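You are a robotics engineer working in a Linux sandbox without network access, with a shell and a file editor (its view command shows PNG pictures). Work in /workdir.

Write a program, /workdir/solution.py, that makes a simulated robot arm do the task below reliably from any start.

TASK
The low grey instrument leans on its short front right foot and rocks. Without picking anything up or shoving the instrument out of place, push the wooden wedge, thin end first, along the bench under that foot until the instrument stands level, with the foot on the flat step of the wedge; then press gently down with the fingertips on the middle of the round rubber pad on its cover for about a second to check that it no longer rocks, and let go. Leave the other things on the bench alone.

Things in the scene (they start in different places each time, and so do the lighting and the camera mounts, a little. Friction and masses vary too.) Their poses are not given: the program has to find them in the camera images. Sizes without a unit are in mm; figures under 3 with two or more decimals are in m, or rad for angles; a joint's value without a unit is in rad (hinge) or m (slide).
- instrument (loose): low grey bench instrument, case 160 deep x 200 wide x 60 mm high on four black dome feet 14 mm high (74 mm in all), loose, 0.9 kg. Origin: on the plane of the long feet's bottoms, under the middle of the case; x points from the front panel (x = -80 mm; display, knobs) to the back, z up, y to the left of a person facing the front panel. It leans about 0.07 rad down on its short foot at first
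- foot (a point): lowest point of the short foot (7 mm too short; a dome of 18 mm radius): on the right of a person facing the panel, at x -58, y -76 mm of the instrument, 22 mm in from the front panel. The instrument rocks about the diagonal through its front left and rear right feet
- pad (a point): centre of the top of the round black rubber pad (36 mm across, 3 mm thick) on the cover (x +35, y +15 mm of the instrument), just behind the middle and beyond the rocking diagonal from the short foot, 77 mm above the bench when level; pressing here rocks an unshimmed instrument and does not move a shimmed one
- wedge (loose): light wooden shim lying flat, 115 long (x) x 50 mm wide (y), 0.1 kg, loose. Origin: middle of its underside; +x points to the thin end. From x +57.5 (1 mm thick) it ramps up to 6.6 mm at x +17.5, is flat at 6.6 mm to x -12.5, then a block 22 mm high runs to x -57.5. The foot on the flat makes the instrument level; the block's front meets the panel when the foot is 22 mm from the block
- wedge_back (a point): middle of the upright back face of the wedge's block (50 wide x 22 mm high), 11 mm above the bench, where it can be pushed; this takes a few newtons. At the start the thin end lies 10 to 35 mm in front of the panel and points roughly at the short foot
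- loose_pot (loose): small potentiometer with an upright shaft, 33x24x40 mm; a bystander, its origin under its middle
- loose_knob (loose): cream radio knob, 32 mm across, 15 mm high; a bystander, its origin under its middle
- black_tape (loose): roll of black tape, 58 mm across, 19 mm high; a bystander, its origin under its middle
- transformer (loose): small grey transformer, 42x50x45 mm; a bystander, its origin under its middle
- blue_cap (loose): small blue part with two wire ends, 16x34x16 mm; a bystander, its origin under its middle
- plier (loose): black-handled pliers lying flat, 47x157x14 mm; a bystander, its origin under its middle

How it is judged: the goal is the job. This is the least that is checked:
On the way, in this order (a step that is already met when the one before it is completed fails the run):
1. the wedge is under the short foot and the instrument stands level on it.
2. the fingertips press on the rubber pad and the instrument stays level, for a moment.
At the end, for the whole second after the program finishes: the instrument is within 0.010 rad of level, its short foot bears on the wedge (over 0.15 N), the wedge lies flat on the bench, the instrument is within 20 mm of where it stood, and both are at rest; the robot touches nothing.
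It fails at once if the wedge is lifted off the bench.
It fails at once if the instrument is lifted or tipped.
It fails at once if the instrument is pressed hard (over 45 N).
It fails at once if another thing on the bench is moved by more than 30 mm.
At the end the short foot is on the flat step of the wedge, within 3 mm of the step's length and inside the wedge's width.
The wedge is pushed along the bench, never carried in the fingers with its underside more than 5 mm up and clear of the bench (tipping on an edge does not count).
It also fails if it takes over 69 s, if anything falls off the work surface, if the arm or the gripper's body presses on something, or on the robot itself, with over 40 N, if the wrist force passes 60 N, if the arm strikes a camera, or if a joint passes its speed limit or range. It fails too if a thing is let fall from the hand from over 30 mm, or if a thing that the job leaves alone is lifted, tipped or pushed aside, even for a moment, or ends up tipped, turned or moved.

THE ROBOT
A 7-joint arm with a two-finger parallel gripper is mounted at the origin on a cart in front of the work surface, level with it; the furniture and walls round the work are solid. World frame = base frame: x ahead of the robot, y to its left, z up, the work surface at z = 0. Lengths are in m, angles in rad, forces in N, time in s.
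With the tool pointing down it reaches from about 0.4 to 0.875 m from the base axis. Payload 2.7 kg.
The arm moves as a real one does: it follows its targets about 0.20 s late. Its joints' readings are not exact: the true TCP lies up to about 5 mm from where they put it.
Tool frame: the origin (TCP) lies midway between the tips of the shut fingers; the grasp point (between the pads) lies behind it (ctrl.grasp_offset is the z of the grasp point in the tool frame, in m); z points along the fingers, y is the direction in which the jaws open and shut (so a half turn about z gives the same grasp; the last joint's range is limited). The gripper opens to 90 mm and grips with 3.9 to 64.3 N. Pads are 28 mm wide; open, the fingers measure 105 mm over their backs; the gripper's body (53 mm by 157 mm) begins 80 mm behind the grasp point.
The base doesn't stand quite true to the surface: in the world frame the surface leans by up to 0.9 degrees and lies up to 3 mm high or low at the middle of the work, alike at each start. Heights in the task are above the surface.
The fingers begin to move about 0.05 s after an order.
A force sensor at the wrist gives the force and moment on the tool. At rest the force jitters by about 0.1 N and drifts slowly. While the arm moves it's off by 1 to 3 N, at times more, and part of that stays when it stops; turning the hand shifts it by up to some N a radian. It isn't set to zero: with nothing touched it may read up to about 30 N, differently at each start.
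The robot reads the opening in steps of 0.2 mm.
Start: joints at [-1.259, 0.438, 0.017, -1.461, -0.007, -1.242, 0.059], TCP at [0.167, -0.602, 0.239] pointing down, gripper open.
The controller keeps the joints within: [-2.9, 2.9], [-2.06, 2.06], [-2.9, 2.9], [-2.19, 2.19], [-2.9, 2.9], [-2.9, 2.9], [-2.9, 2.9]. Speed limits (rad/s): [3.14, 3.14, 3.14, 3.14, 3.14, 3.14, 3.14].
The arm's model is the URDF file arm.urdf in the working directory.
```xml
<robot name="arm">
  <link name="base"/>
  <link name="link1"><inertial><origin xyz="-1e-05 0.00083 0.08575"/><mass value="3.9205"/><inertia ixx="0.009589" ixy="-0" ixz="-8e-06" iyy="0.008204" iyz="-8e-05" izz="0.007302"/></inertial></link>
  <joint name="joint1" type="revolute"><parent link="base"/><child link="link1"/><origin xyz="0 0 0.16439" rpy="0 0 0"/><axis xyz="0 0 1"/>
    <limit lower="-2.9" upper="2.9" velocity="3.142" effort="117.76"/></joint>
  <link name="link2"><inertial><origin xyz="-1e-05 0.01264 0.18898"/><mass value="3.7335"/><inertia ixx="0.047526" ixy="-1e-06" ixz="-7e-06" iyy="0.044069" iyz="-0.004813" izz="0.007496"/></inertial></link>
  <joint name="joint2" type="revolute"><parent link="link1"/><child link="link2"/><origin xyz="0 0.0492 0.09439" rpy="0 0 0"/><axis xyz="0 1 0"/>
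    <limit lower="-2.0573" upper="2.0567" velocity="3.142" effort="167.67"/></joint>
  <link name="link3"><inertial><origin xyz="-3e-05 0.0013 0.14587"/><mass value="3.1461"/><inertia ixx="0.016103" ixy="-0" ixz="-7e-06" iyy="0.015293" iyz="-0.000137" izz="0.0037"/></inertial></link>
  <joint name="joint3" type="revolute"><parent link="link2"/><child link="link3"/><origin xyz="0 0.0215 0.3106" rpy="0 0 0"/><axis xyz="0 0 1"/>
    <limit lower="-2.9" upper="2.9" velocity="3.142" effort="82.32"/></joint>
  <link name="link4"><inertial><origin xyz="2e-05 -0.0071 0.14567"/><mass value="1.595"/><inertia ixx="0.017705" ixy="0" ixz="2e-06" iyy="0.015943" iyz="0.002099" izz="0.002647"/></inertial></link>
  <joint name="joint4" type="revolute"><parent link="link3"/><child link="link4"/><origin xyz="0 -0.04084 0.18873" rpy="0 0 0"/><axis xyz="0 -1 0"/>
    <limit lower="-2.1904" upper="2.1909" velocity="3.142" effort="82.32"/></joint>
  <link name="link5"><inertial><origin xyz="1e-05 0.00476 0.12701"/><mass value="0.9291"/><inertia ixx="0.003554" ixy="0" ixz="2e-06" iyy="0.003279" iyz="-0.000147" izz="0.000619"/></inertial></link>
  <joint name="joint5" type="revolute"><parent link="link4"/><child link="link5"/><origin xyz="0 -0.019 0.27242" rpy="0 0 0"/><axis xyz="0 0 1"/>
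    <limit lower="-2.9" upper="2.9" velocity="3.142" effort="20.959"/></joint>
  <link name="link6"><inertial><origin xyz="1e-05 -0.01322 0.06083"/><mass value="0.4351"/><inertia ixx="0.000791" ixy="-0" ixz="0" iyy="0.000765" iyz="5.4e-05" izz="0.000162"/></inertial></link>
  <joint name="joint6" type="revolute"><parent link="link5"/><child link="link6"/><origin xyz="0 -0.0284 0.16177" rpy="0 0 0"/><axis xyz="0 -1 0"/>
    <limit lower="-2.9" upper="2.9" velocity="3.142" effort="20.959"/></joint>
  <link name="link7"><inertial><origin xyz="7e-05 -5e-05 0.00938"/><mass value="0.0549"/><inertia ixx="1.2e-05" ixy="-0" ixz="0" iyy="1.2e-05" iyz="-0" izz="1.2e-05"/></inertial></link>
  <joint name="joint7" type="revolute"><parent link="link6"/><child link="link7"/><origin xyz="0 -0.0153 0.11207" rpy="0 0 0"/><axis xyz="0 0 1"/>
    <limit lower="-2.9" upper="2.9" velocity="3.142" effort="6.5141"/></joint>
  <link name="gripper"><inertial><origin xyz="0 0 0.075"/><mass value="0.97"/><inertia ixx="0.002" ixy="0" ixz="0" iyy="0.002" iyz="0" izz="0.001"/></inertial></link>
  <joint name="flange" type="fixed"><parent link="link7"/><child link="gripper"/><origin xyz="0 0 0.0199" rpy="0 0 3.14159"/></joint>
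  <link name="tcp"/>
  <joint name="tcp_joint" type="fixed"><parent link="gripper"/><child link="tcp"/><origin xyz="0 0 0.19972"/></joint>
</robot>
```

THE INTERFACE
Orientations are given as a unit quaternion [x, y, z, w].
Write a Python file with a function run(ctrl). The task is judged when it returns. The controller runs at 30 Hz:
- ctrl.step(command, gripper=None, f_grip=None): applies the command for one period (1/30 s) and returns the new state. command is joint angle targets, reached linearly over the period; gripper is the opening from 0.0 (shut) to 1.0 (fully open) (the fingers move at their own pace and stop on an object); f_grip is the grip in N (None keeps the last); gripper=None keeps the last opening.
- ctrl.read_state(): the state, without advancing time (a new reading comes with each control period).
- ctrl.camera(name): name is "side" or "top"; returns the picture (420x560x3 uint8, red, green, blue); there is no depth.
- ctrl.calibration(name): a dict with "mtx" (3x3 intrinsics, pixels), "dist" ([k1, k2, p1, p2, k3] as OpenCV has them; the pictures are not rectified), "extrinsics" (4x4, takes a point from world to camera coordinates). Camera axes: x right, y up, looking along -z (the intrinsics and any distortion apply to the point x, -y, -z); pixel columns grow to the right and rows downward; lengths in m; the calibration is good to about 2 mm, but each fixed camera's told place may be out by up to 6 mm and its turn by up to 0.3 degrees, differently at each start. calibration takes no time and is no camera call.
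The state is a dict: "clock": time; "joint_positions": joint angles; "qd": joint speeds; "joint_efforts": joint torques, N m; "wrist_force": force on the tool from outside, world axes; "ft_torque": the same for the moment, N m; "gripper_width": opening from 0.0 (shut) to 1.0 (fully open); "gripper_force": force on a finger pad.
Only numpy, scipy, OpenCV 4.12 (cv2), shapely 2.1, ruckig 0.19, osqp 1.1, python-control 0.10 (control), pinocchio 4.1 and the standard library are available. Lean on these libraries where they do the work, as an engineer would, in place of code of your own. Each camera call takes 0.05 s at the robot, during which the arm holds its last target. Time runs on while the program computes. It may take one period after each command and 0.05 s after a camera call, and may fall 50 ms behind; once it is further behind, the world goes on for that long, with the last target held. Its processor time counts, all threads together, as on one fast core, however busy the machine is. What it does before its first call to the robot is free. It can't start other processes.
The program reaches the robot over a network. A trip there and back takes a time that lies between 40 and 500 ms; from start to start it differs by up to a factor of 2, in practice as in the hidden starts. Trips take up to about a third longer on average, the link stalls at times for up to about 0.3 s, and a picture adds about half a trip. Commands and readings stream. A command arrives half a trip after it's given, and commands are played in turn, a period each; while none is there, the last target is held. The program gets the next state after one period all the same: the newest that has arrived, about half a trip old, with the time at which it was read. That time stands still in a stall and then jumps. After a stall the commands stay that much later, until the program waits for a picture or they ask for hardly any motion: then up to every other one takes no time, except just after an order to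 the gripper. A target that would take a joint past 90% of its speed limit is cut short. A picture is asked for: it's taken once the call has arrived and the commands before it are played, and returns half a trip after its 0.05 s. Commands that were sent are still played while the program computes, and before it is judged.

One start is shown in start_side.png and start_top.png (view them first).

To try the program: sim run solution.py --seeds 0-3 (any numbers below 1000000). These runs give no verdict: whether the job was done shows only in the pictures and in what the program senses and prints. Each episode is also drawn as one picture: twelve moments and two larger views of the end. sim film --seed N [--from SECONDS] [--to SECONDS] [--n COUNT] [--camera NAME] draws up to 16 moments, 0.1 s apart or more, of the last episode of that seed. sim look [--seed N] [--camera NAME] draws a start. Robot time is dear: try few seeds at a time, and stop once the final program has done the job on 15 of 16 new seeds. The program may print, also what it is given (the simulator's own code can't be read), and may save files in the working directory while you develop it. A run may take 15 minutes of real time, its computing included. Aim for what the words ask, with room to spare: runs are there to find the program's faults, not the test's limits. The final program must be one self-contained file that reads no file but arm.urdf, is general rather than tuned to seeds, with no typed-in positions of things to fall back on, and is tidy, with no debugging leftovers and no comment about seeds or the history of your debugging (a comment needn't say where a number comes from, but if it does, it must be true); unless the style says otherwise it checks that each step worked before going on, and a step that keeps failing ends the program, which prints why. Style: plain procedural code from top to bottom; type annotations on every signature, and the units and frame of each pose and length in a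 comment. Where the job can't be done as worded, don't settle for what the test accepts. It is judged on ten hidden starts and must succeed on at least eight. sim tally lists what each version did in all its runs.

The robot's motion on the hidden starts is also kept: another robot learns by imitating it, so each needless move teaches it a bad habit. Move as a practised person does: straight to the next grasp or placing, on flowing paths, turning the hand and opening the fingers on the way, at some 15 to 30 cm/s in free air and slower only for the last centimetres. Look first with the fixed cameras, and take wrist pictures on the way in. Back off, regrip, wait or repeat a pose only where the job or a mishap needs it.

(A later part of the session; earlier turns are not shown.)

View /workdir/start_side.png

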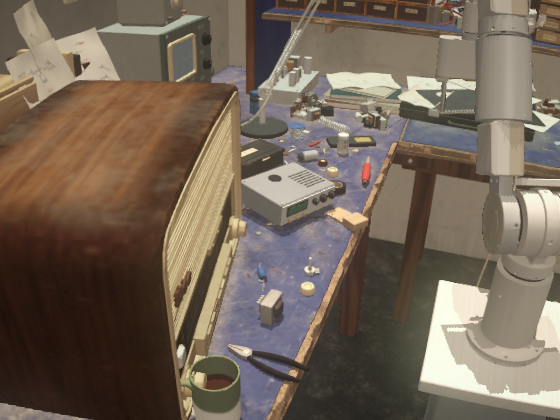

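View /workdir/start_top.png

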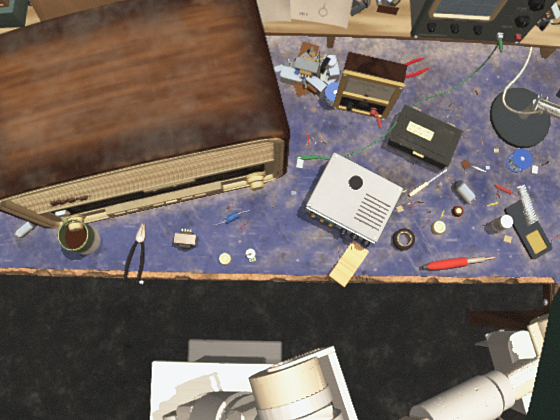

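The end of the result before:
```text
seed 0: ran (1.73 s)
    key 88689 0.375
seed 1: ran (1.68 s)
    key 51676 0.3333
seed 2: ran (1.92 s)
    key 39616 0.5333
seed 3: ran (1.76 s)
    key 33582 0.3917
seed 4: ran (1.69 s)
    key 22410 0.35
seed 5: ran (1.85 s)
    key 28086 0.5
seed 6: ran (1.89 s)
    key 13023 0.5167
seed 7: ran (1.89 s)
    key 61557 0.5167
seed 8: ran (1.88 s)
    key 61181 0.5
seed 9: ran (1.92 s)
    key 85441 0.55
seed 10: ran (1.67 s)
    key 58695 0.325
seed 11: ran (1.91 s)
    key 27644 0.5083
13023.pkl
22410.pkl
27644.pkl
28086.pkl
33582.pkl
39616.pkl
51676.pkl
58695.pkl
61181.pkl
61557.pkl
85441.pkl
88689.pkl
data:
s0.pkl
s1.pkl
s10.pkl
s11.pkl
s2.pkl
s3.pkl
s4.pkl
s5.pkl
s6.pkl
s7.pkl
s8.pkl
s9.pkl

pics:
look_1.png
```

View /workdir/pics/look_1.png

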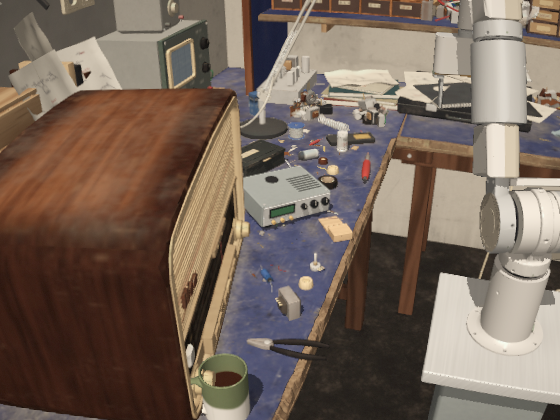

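```bash
cd /workdir; cat > mont.py <<'E'
import numpy as np, cv2, pickle
for cam,(x0,y0,w,h) in dict(top=(270,130,170,170),side=(225,140,170,130)).items():
    t=[]
    for s in range(12):
        d=pickle.load(open(f'data/s{s}.pkl','rb'))
        im=cv2.resize(d[cam][y0:y0+h,x0:x0+w,::-1],None,fx=2.8,fy=2.8,interpolation=cv2.INTER_CUBIC)
        cv2.putText(im,str(s),(5,25),0,.8,(0,255,0),2); t.append(im)
        E=d[cam+'_cal']['extrinsics']; print(cam,s,np.linalg.inv(E)[:3,3].round(3))
    cv2.imwrite(f'pics/m_{cam}.png',np.vstack([np.hstack(t[i*4:i*4+4]) for i in range(3)]))
E
python mont.py
```

View /workdir/pics/m_top.png

View /workdir/pics/m_side.png

```text
top 0 [ 0.317 -0.14   1.373]
top 1 [ 0.317 -0.15   1.368]
top 2 [ 0.303 -0.158  1.397]
top 3 [ 0.318 -0.158  1.392]
top 4 [ 0.319 -0.152  1.365]
top 5 [ 0.293 -0.152  1.395]
top 6 [ 0.301 -0.171  1.396]
top 7 [ 0.318 -0.141  1.365]
top 8 [ 0.292 -0.145  1.387]
top 9 [ 0.291 -0.157  1.392]
top 10 [ 0.306 -0.156  1.399]
top 11 [ 0.294 -0.153  1.366]
side 0 [0.14  0.92  0.752]
side 1 [0.158 0.925 0.775]
side 2 [0.163 0.92  0.77 ]
side 3 [0.14  0.918 0.767]
side 4 [0.147 0.927 0.776]
side 5 [0.169 0.915 0.761]
side 6 [0.143 0.915 0.776]
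side 7 [0.142 0.901 0.746]
side 8 [0.169 0.928 0.769]
side 9 [0.159 0.901 0.758]
side 10 [0.155 0.941 0.752]
side 11 [0.146 0.918 0.757]
```

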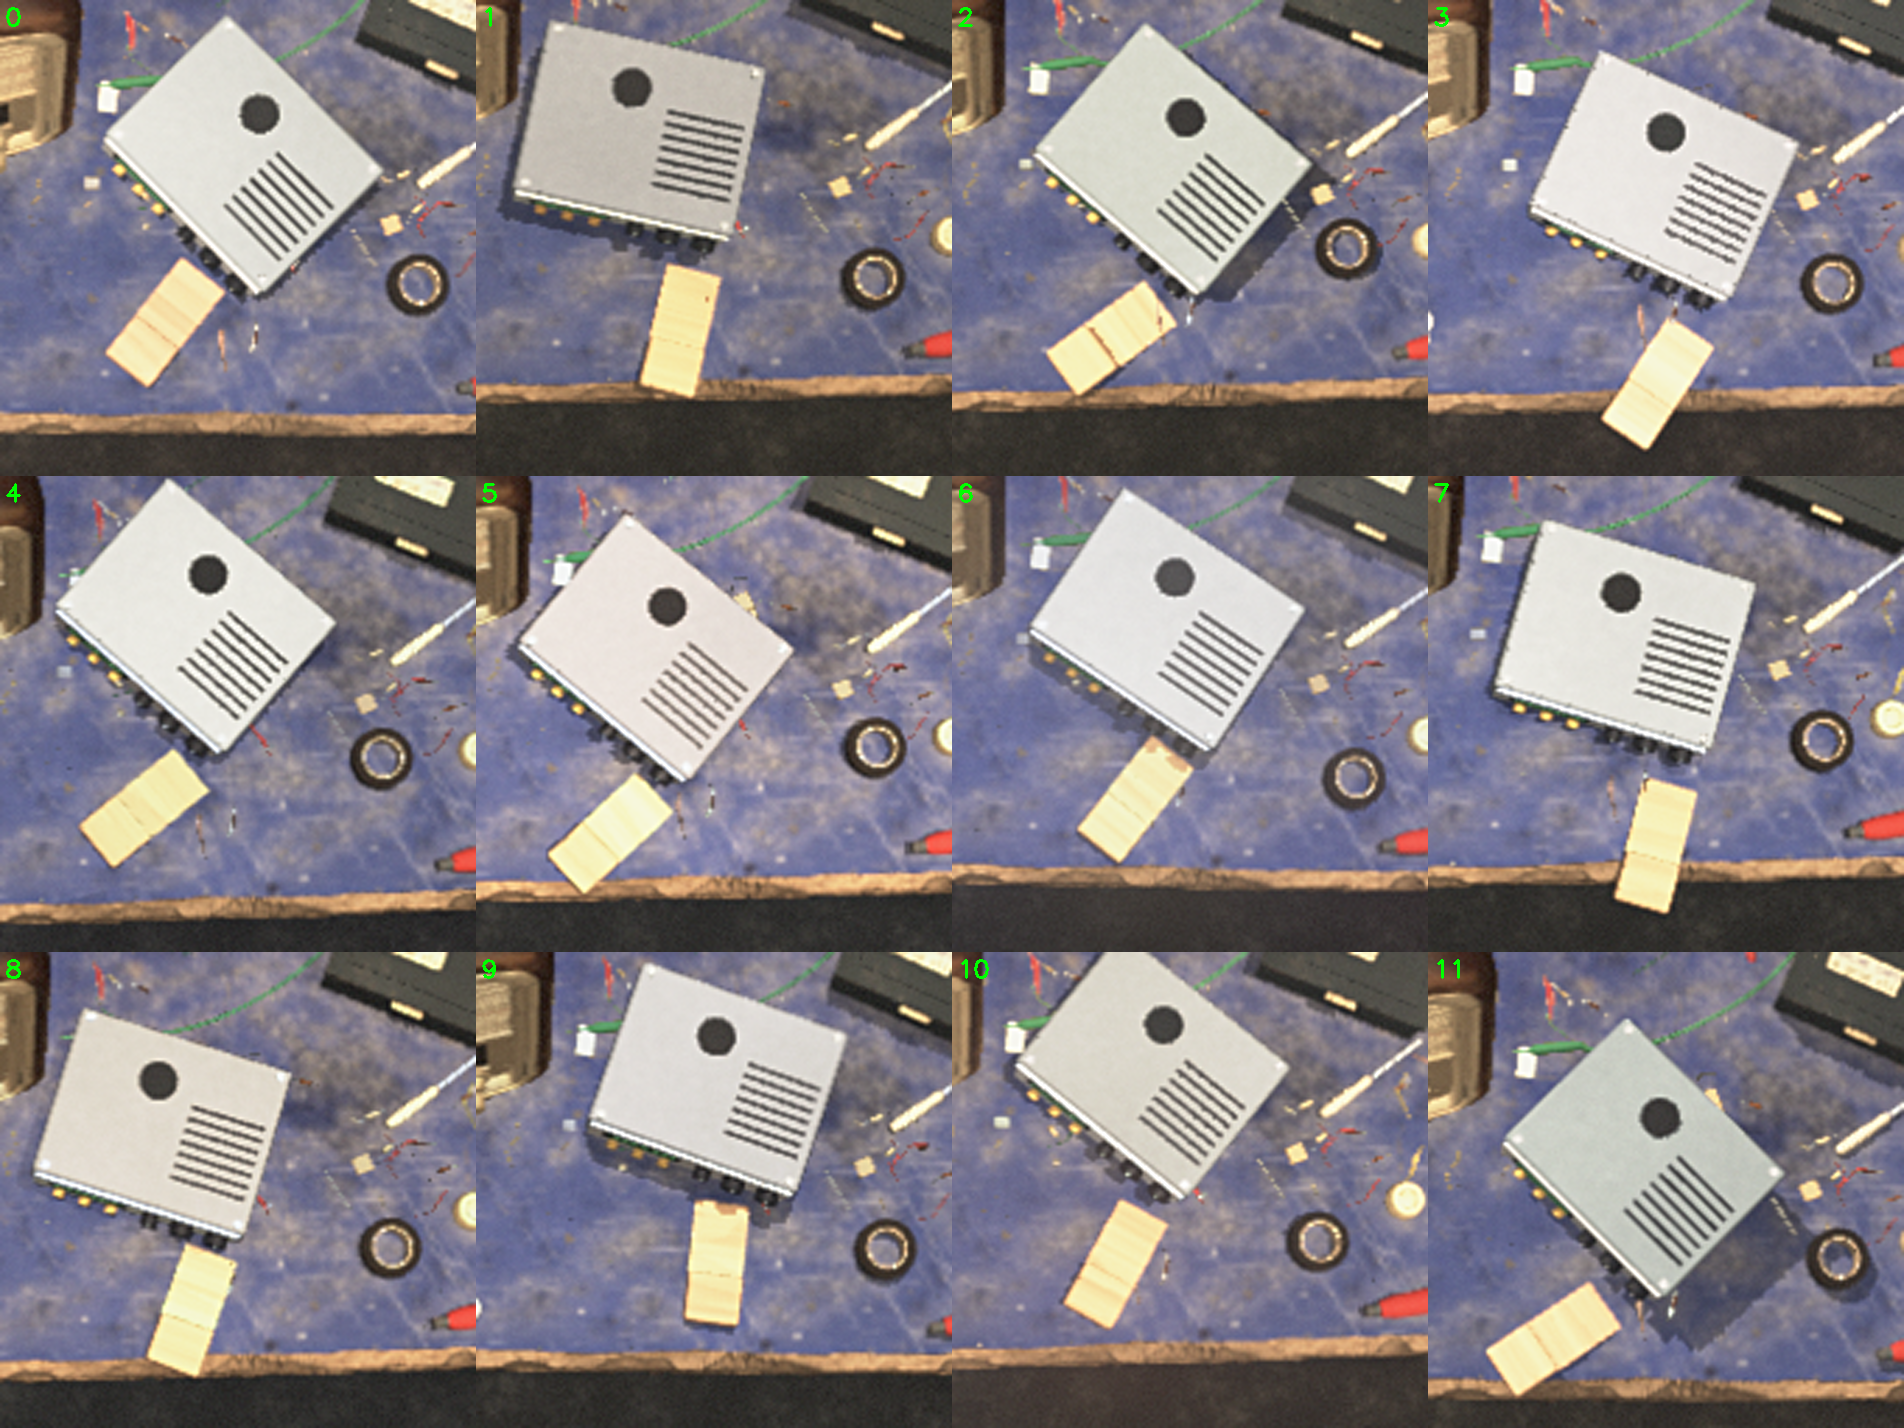

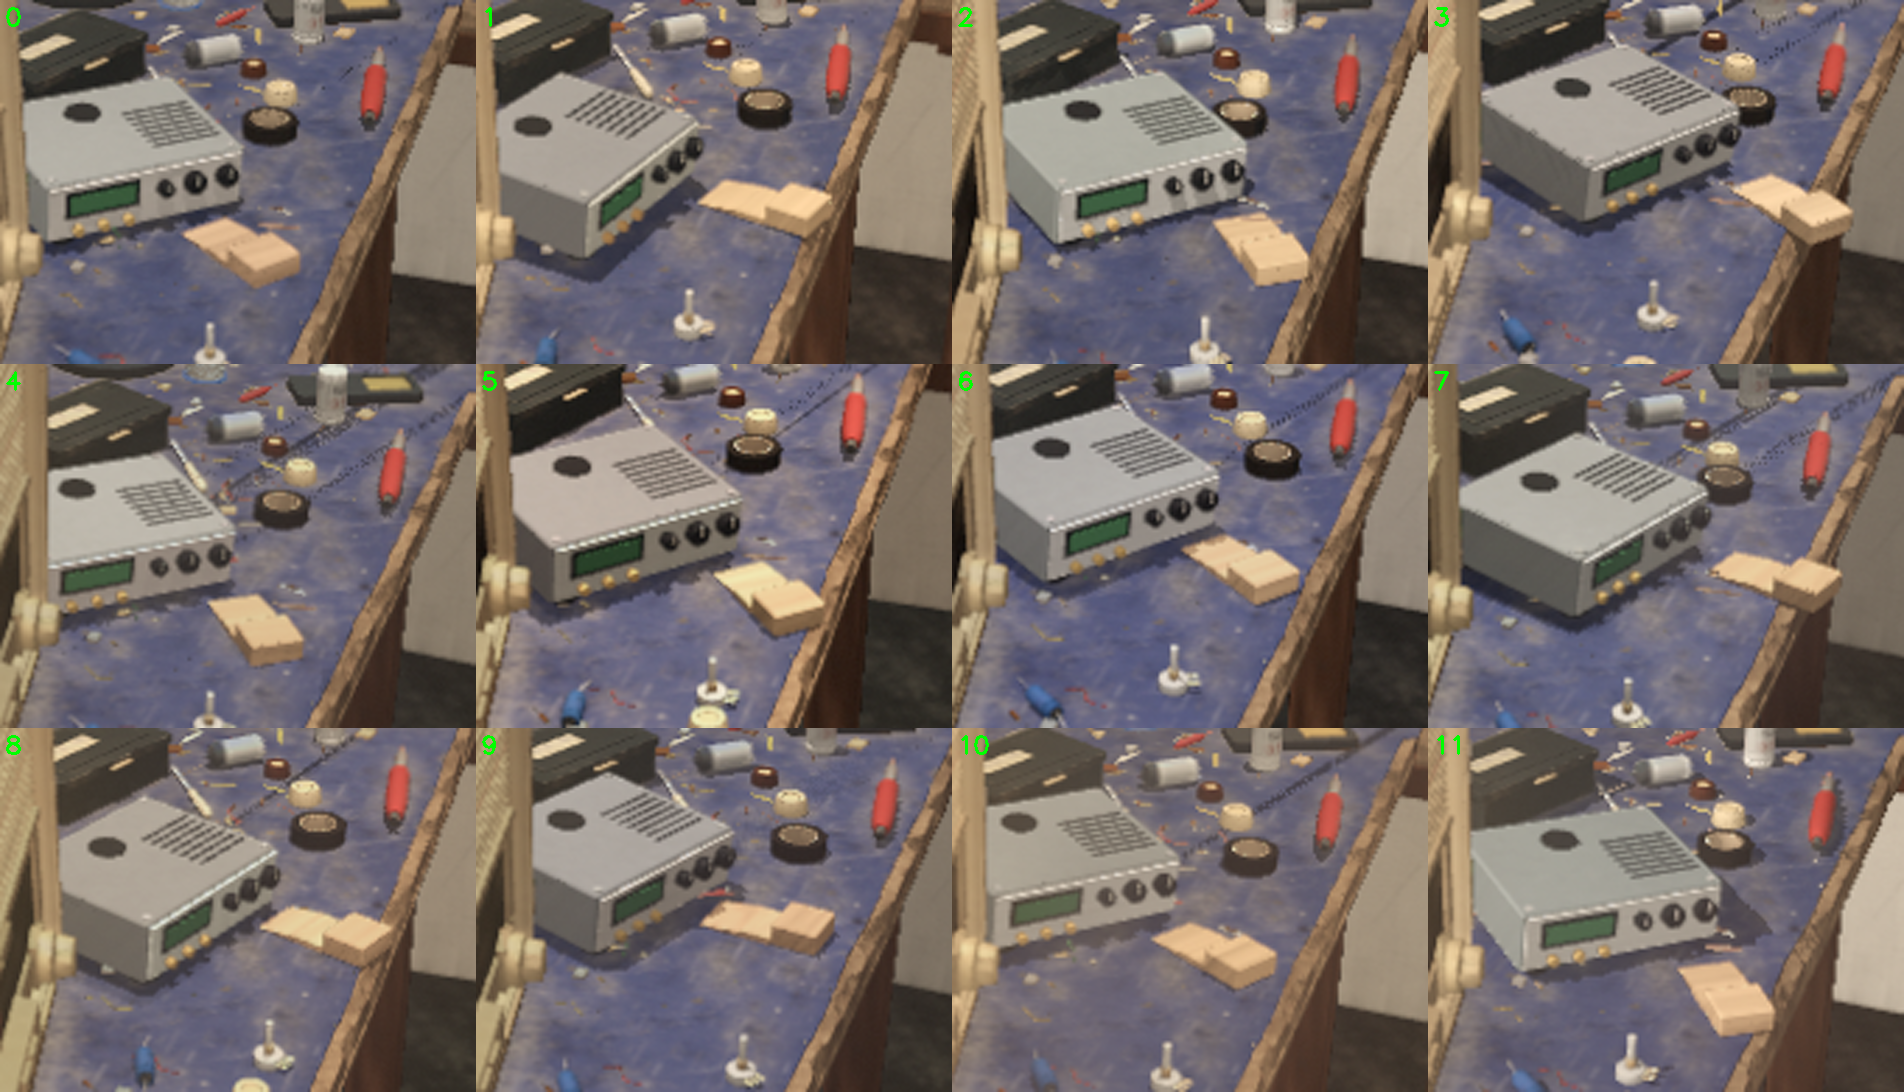

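```bash
cd /workdir; cat > z.py <<'E'
import numpy as np, cv2, pickle
t=[]
for s in (3,7,6):
    d=pickle.load(open(f'data/s{s}.pkl','rb'))
    a=cv2.resize(d['top'][205:295,310:400,::-1],None,fx=7,fy=7,interpolation=cv2.INTER_NEAREST)
    b=cv2.resize(d['side'][165:255,290:380,::-1],None,fx=7,fy=7,interpolation=cv2.INTER_NEAREST)
    t.append(np.vstack([a,b]))
cv2.imwrite('pics/z.png',np.hstack(t))
import pinocchio as pin
m=pin.buildModelFromUrdf('arm.urdf');D=m.createData()
pin.framesForwardKinematics(m,D,np.array([-1.259, 0.438, 0.017, -1.461, -0.007, -1.242, 0.059]));print(D.oMf[m.getFrameId('tcp')])
E
python z.py
```

View /workdir/pics/z.png

```text
  R =
    0.267165     -0.96365  0.000764572
   -0.963651    -0.267166  -0.00043287
 0.000621403 -0.000621132           -1
  p =   0.16755 -0.602286  0.238896
```

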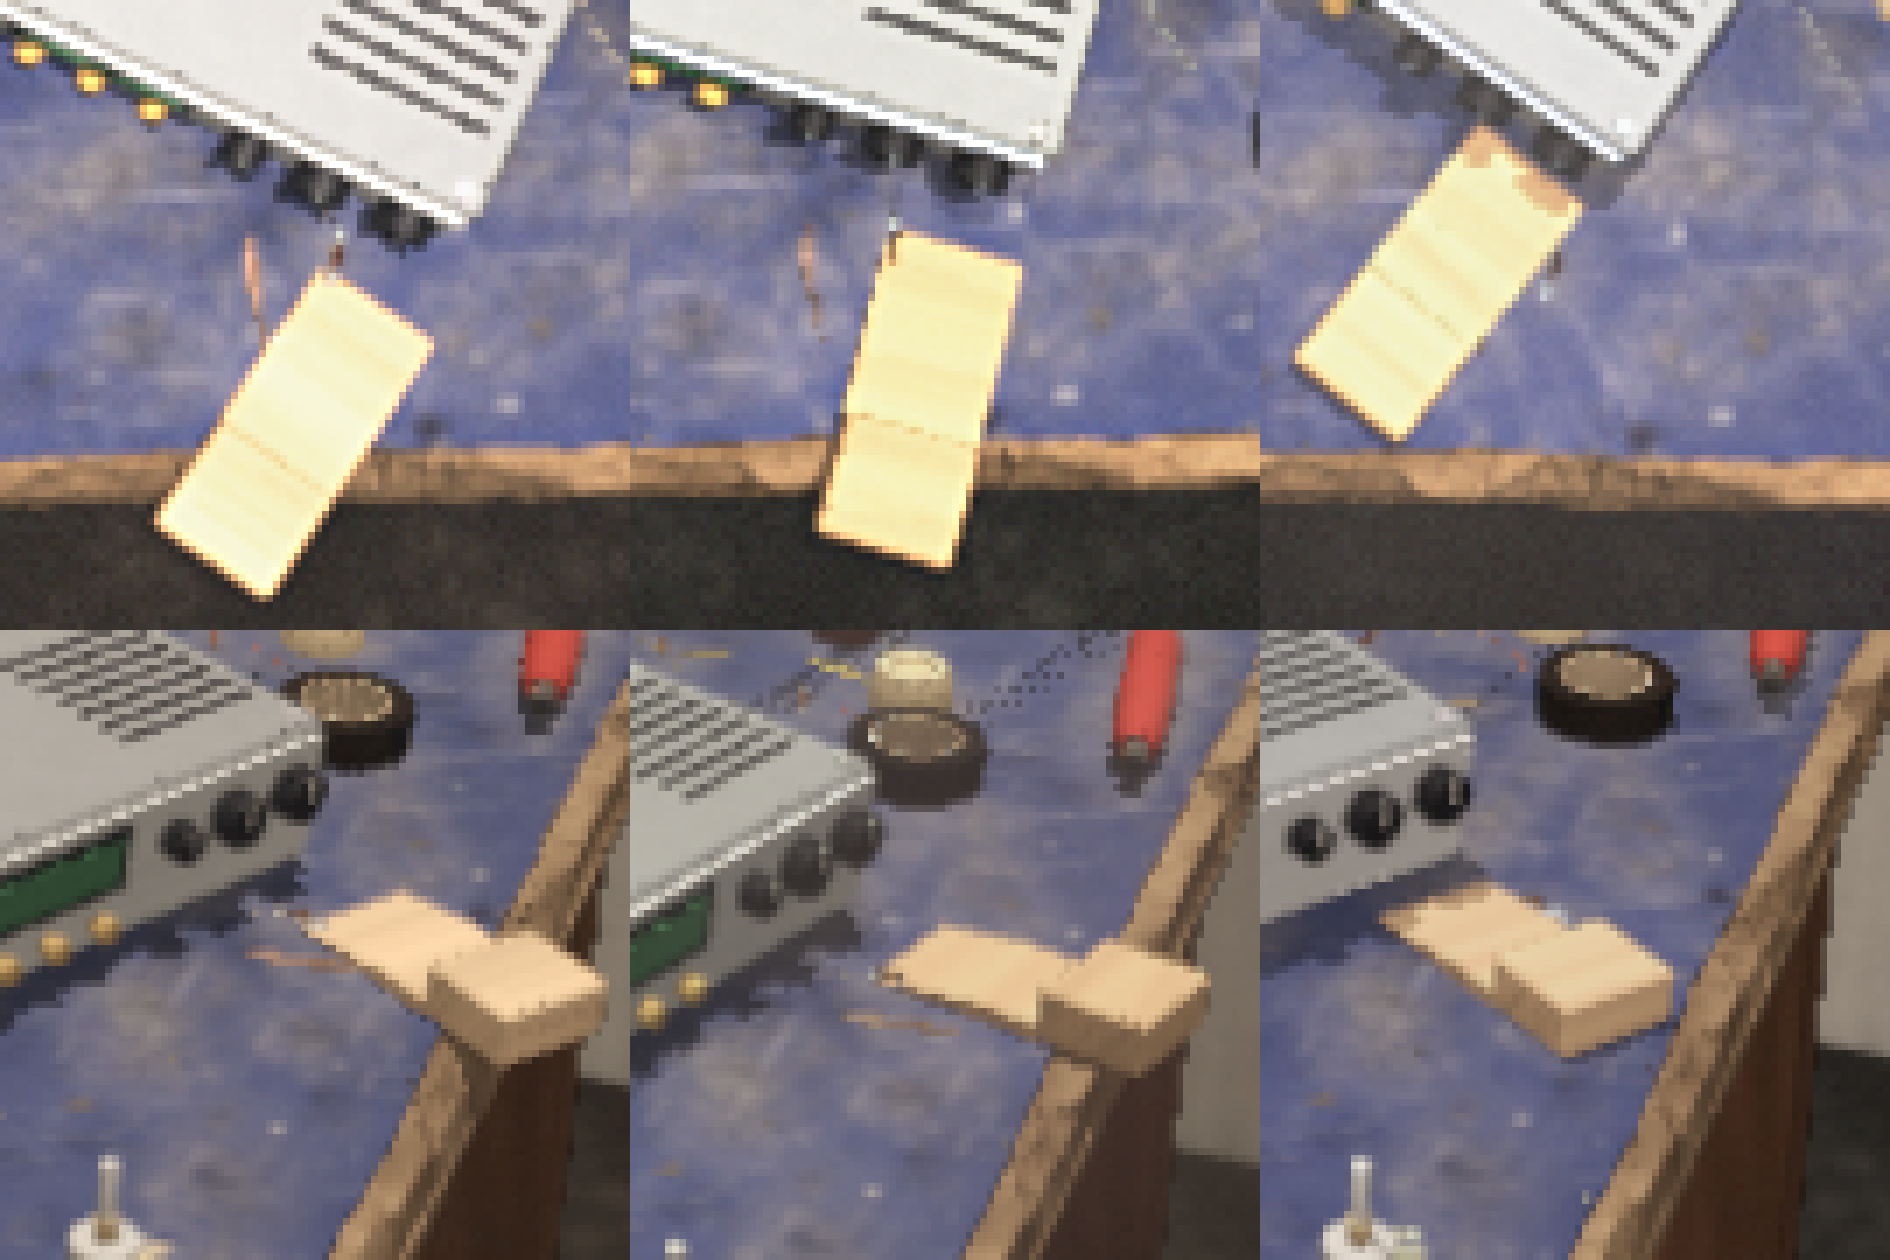

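```bash
cd /workdir; cat > vis.py <<'E'
import numpy as np, cv2
from scipy.spatial.transform import Rotation
from scipy.ndimage import map_coordinates

def project(cal, pts):
    c = (pts @ cal['extrinsics'][:3,:3].T + cal['extrinsics'][:3,3]) * [1,-1,-1]
    return cv2.projectPoints(c.reshape(-1,1,3), np.zeros(3), np.zeros(3), cal['mtx'], cal['dist'])[0].reshape(-1,2)
def backproject(cal, px, z):
    n = cv2.undistortPoints(np.asarray(px,float).reshape(-1,1,2), cal['mtx'], cal['dist']).reshape(-1,2)
    T = np.linalg.inv(cal['extrinsics'])
    rays = np.c_[n[:,0], -n[:,1], -np.ones(len(n))] @ T[:3,:3].T
    return T[:3,3] + rays*((z-T[2,3])/rays[:,2])[:,None]
def eye(cal): return np.linalg.inv(cal['extrinsics'])[:3,3]
def rot(a): return np.array([[np.cos(a),-np.sin(a)],[np.sin(a),np.cos(a)]])
AX=np.array([0.058,-0.076,0]); AX/=np.linalg.norm(AX)
LEAN=0.074
def place(pose, pts):
    # pose x y yaw lean z
    R = Rotation.from_rotvec([0,0,pose[2]])*Rotation.from_rotvec(AX*pose[3])
    return R.apply(pts)+[pose[0],pose[1],pose[4]]
def seg(a,b,step=0.003,margin=0.004):
    a,b=np.array(a,float),np.array(b,float); L=np.linalg.norm(b-a); t=(b-a)/L
    s=np.linspace(margin,L-margin,max(2,int((L-2*margin)/step)+1))
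    return np.c_[a+s[:,None]*t, np.tile(t,(len(s),1))]
def outline(pts,skip=()):
    return np.vstack([seg(pts[i],pts[(i+1)%len(pts)]) for i in range(len(pts)) if i not in skip])
def inst_model(front=False):
    # counter-clockwise seen from above: bright on the left
    c=[(-.08,-.1,.074),(.08,-.1,.074),(.08,.1,.074),(-.08,.1,.074)]
    a=np.linspace(0,2*np.pi,40,endpoint=False)
    pad=np.c_[.035+.018*np.cos(a),.015+.018*np.sin(a),np.full(40,.0755),np.sin(a),-np.cos(a),0*a]
    return np.vstack([outline(c,skip=() if front else (3,)),pad])
def fit(chan, cal, model, pose, free, reaches=(4,2.5,1.5,1.5), minc=6):
    pose=np.array(pose,float)
    for r in reaches:
        uv=project(cal,place(pose,model[:,:3]))
        t=project(cal,place(pose,model[:,:3]+1e-3*model[:,3:]))-uv
        t/=np.linalg.norm(t,axis=1,keepdims=True)
        n=np.c_[t[:,1],-t[:,0]]   # to the left of travel in the picture
        s=np.arange(-r-1,r+1.01,0.25)
        P=uv[:,None]+s[None,:,None]*n[:,None]
        prof=map_coordinates(chan,[P[...,1],P[...,0]],order=1,mode='nearest')
        g=prof[:,4:]-prof[:,:-4]; sg=s[2:-2]
        k=np.argmax(g[:,2:-2],axis=1)+2; i=np.arange(len(k))
        W=np.clip(g[i[:,None],k[:,None]+np.arange(-2,3)]-0.5*g[i,k][:,None],1e-6,None)
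        off=(W*sg[k[:,None]+np.arange(-2,3)]).sum(1)/W.sum(1)
        ok=(g[i,k]>minc)&(np.abs(sg[k])<r)
        J=np.stack([((project(cal,place(pose+1e-4*np.eye(5)[j],model[:,:3]))-uv)*n).sum(1)/1e-4 for j in free],1)
        d=np.zeros(len(free))
        for it in range(8):
            res=off-J@d; w=ok/(1+(res/(0.2*r))**2)
            d=np.linalg.lstsq(J*np.sqrt(w)[:,None],off*np.sqrt(w),rcond=None)[0]
        pose[list(free)]+=d
    res=off-J@d
    return pose, np.mean(ok&(np.abs(res)<0.6)), (uv+off[:,None]*n, ok, res)

def grey(im): return cv2.GaussianBlur(im.astype(np.float32).mean(2),(0,0),0.6)
def wood(im):
    f=im.astype(np.float32); return cv2.GaussianBlur(f[...,0]*.5+f[...,1]*.5,(0,0),0.6)

def find_inst(im,cal):
    f=im.astype(np.float32); g=f.mean(2); sat=(f.max(2)-f.min(2))/(f.max(2)+1)
    best=(0,None)
    for thr in (170,145,120):
        m=((g>thr)&(sat<0.16)).astype(np.uint8)
        m=cv2.morphologyEx(m,cv2.MORPH_OPEN,np.ones((3,3),np.uint8))
        for c in cv2.findContours(m,cv2.RETR_EXTERNAL,cv2.CHAIN_APPROX_NONE)[0]:
            if not 2500<cv2.contourArea(c)<9000: continue
            xy=backproject(cal,c[:,0],0.074)[:,:2]
            (cx,cy),(w,h),a=cv2.minAreaRect(xy.astype(np.float32))
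            if abs(min(w,h)-.16)>.025 or abs(max(w,h)-.2)>.025: continue
            a=np.radians(a)+(0 if w<h else np.pi/2)
            for yaw in (a,a+np.pi):
                p,sc,dbg=fit(grey(im),cal,inst_model(),[cx,cy,(yaw+np.pi)%(2*np.pi)-np.pi,LEAN,0],(0,1,2),(5,3,1.5,1.5))
                if sc>best[0]: best=(sc,p,dbg)
        if best[0]>.9: break
    return best
PROF=[(-.0575,0),(.0575,0),(.0575,.001),(.0175,.0066),(-.0125,.0066),(-.0125,.022),(-.0575,.022)]
def wedge_model(cal,pose):
    import shapely
    v=np.array([(x,y,z) for y in (-.025,.025) for x,z in PROF]); n=len(PROF)
    uv=project(cal,place(pose,v))
    faces=[list(range(n)),list(range(n,2*n))]+[[i,(i+1)%n,(i+1)%n+n,i+n] for i in range(n)]
    sil=shapely.union_all([shapely.Polygon(uv[f]).buffer(0.01) for f in faces])
    E=[(i+o,(i+1)%n+o) for o in (0,n) for i in range(n)]+[(i,i+n) for i in range(n)]
    M=np.vstack([seg(v[a],v[b],0.002,0.003) for a,b in E if np.linalg.norm(v[a]-v[b])>.008])
    uv=project(cal,place(pose,M[:,:3])); t=project(cal,place(pose,M[:,:3]+1e-3*M[:,3:]))-uv
    L=np.linalg.norm(t,axis=1,keepdims=True); nn=np.c_[t[:,1],-t[:,0]]/L
    l=shapely.contains_xy(sil,*(uv+.1*nn).T); r=shapely.contains_xy(sil,*(uv-.1*nn).T)
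    M[r,3:]*=-1
    return M[(l!=r)&(L[:,0]>.1)]
def find_wedge(im,cal,inst):
    ch=wood(im); f=im.astype(np.float32)
    woodness=np.minimum(f[...,0],f[...,1]*1.15)-0.5*f[...,2]
    # coarse search in the instrument's frame
    X,Y,A=np.meshgrid(np.arange(-.20,-.125,.004),np.arange(-.14,-.01,.004),np.arange(-.5,.51,.07),indexing='ij')
    X,Y,A=X.ravel(),Y.ravel(),A.ravel()
    gx,gy=np.meshgrid(np.arange(-.30,-.04,.002),np.arange(-.22,.07,.002),indexing='ij')
    P=place([*inst[:3],0,0],np.c_[gx.ravel(),gy.ravel(),np.full(gx.size,.012)])
    uv=project(cal,P); plan=map_coordinates(woodness,[uv[:,1],uv[:,0]],order=1).reshape(gx.shape)
    best=(-1e9,)
    for a in np.arange(-.6,.61,.05):
        kx,ky=np.meshgrid(np.arange(-36,37)*.002,np.arange(-36,37)*.002,indexing='ij')
        u,v=np.abs(kx*np.cos(a)+ky*np.sin(a)),np.abs(-kx*np.sin(a)+ky*np.cos(a))
        ins=(u<.0575)&(v<.025); ring=(u<.0655)&(v<.033)&~ins
        sc=cv2.matchTemplate(plan,(ins/ins.sum()-ring/ring.sum()).astype(np.float32),cv2.TM_CCORR)
        i,j=np.unravel_index(sc.argmax(),sc.shape)
        if sc[i,j]>best[0]: best=(sc[i,j],gx[i+36,j+36],gy[i+36,j+36],a)
    xy=inst[:2]+rot(inst[2])@best[1:3]
    p=np.array([*xy,inst[2]+best[3],0,0])
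    p,sc,dbg=fit(ch,cal,wedge_model(cal,p),p,(0,1,2),(3,2,1.5,1.5))
    return sc,p,dbg
def rel(a,b): return np.r_[rot(-a[2])@(b[:2]-a[:2]),b[2]-a[2]]
E
cat > t1.py <<'E'
from vis import *
import pickle,time
np.set_printoptions(precision=1,suppress=True,linewidth=200)
U=np.array([1e3,1e3,57.3])
T=[];S=[]
def draw(im,cal,items,c,half=60,k=4):
    c=np.round(c).astype(int); x0,y0=c-half
    o=cv2.resize(im[y0:y0+2*half,x0:x0+2*half,::-1],None,fx=k,fy=k,interpolation=cv2.INTER_CUBIC)
    for m,p,dbg in items:
        uv=project(cal,place(p,m[:,:3]))
        for q in uv: cv2.circle(o,tuple(np.round((q-[x0,y0]+.5)*k-.5).astype(int)),1,(0,0,255),-1)
    return o
for s in range(12):
    d=pickle.load(open(f'data/s{s}.pkl','rb')); t0=time.process_time()
    si,pi,di=find_inst(d['top'],d['top_cal']); sw,pw,dw=find_wedge(d['top'],d['top_cal'],pi)
    t1=time.process_time()
    c=d['side_cal']
    si2,pi2,di2=None,None,None
    pi2,si2,di2=fit(grey(d['side']),c,inst_model(),pi,(0,1,2),(7,5,3,1.5,1.5))
    p0=pw.copy(); p0[:2]+=pi2[:2]-pi[:2]
    pw2,sw2,dw2=fit(wood(d['side']),c,wedge_model(c,p0),p0,(0,1,2),(4,2.5,1.5,1.5))
    print(s,'%.2f %.2f %.2f %.2f t%.2f'%(si,sw,si2,sw2,t1-t0),pi[:3]*U,rel(pi,pw)*U,'foot in wedge',rel(pw,np.r_[pi[:2]+rot(pi[2])@[-.058,-.076],0])[:2]*1e3,'| d',(pi2-pi)[:3]*U,(pw2-pw)[:3]*U)
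    mid=np.r_[(pi[:2]*.55+pw[:2]*.45),.03][None]
    T.append(draw(d['top'],d['top_cal'],[(inst_model(True),pi,di),(wedge_model(d['top_cal'],pw),pw,dw)],project(d['top_cal'],mid)[0],80,3))
    S.append(draw(d['side'],c,[(inst_model(True),pi2,di2),(wedge_model(c,pw2),pw2,dw2)],project(c,mid)[0]))
for n,t in (('a',T),('b',S)): cv2.imwrite(f'pics/{n}.png',np.vstack([np.hstack(t[i*4:i*4+4]) for i in range(3)]))
E
python t1.py
```

View /workdir/pics/a.png

View /workdir/pics/b.png

```text
0 0.94 0.96 0.60 0.64 t0.11 [ 611.7 -325.6  -45.5] [-149.6  -58.8    6.7] foot in wedge [ 88.9 -27.8] | d [-12.6  27.    2.1] [-8.1 15.7 -1.2]
1 0.69 0.98 0.72 0.69 t0.11 [ 594.6 -271.5  -13.3] [-161.8  -78.4   -2.1] foot in wedge [103.7   6.2] | d [ 1.9 -4.7  0.1] [  1.9 -11.9  -1. ]
2 0.93 0.94 0.67 0.76 t0.09 [ 587.4 -322.   -42.7] [-155.1  -67.2  -13.2] foot in wedge [96.6 13.5] | d [-1.4 20.7  1.8] [ 1.9 13.1 -1.1]
3 0.70 0.94 0.82 0.74 t0.14 [ 570.  -333.6  -25.5] [-168.1  -77.5   -9.5] foot in wedge [108.4  19.6] | d [ 3.3 -2.5 -0.8] [ 0.4 -7.7 -1.1]
4 0.68 0.14 0.34 0.16 t0.11 [ 611.6 -303.9  135.9] [-231.8 -148.8   -9.6] foot in wedge [159.3 100.7] | d [-16.4  19.5  -4.8] [-17.8  24.   -0.5]
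5 0.67 0.23 0.52 0.37 t0.09 [ 573.9 -285.1  138.4] [-225.6  -85.8  -41.4] foot in wedge [119.2 118.2] | d [-17.7  10.7  -5.8] [-22.3   3.3   0.6]
6 0.72 1.00 0.78 0.65 t0.11 [ 602.6 -322.8  -32.7] [-145.7  -69.8   -5.1] foot in wedge [88.   1.7] | d [-1.3  6.3 -0.4] [-0.8  2.2 -1. ]
7 0.86 0.84 0.87 0.58 t0.12 [ 580.  -318.3  -17.1] [-166.2  -85.2    0.1] foot in wedge [108.2   9. ] | d [-0.9  6.1 -0.2] [-0.5  0.6 -2.1]
8 0.70 0.94 0.66 0.72 t0.10 [ 585.4 -277.3  -18.7] [-148.   -80.8   -3.4] foot in wedge [89.6 10.1] | d [  0.7 -10.   -0.3] [  0.3 -15.9   0.2]
9 0.73 0.78 0.49 0.51 t0.10 [ 630.6 -323.5  -19.2] [-152.   -58.7   13.3] foot in wedge [ 87.5 -38.5] | d [-12.4  31.2  -0.8] [-8.2 22.8 -3.1]
10 0.69 0.16 0.21 0.11 t0.10 [ 618.8 -324.2  138.2] [-225.8 -149.9  -31.7] foot in wedge [104. 151.] | d [-16.8  27.4  -1.5] [-16.5  18.4  13.7]
11 0.71 0.19 0.42 0.35 t0.12 [ 554.9 -306.3  134.5] [-211.1 -123.7  -41.5] foot in wedge [ 83.2 137.1] | d [ 1.1 12.3 -3.2] [ 3.6 -0.  12.2]
```

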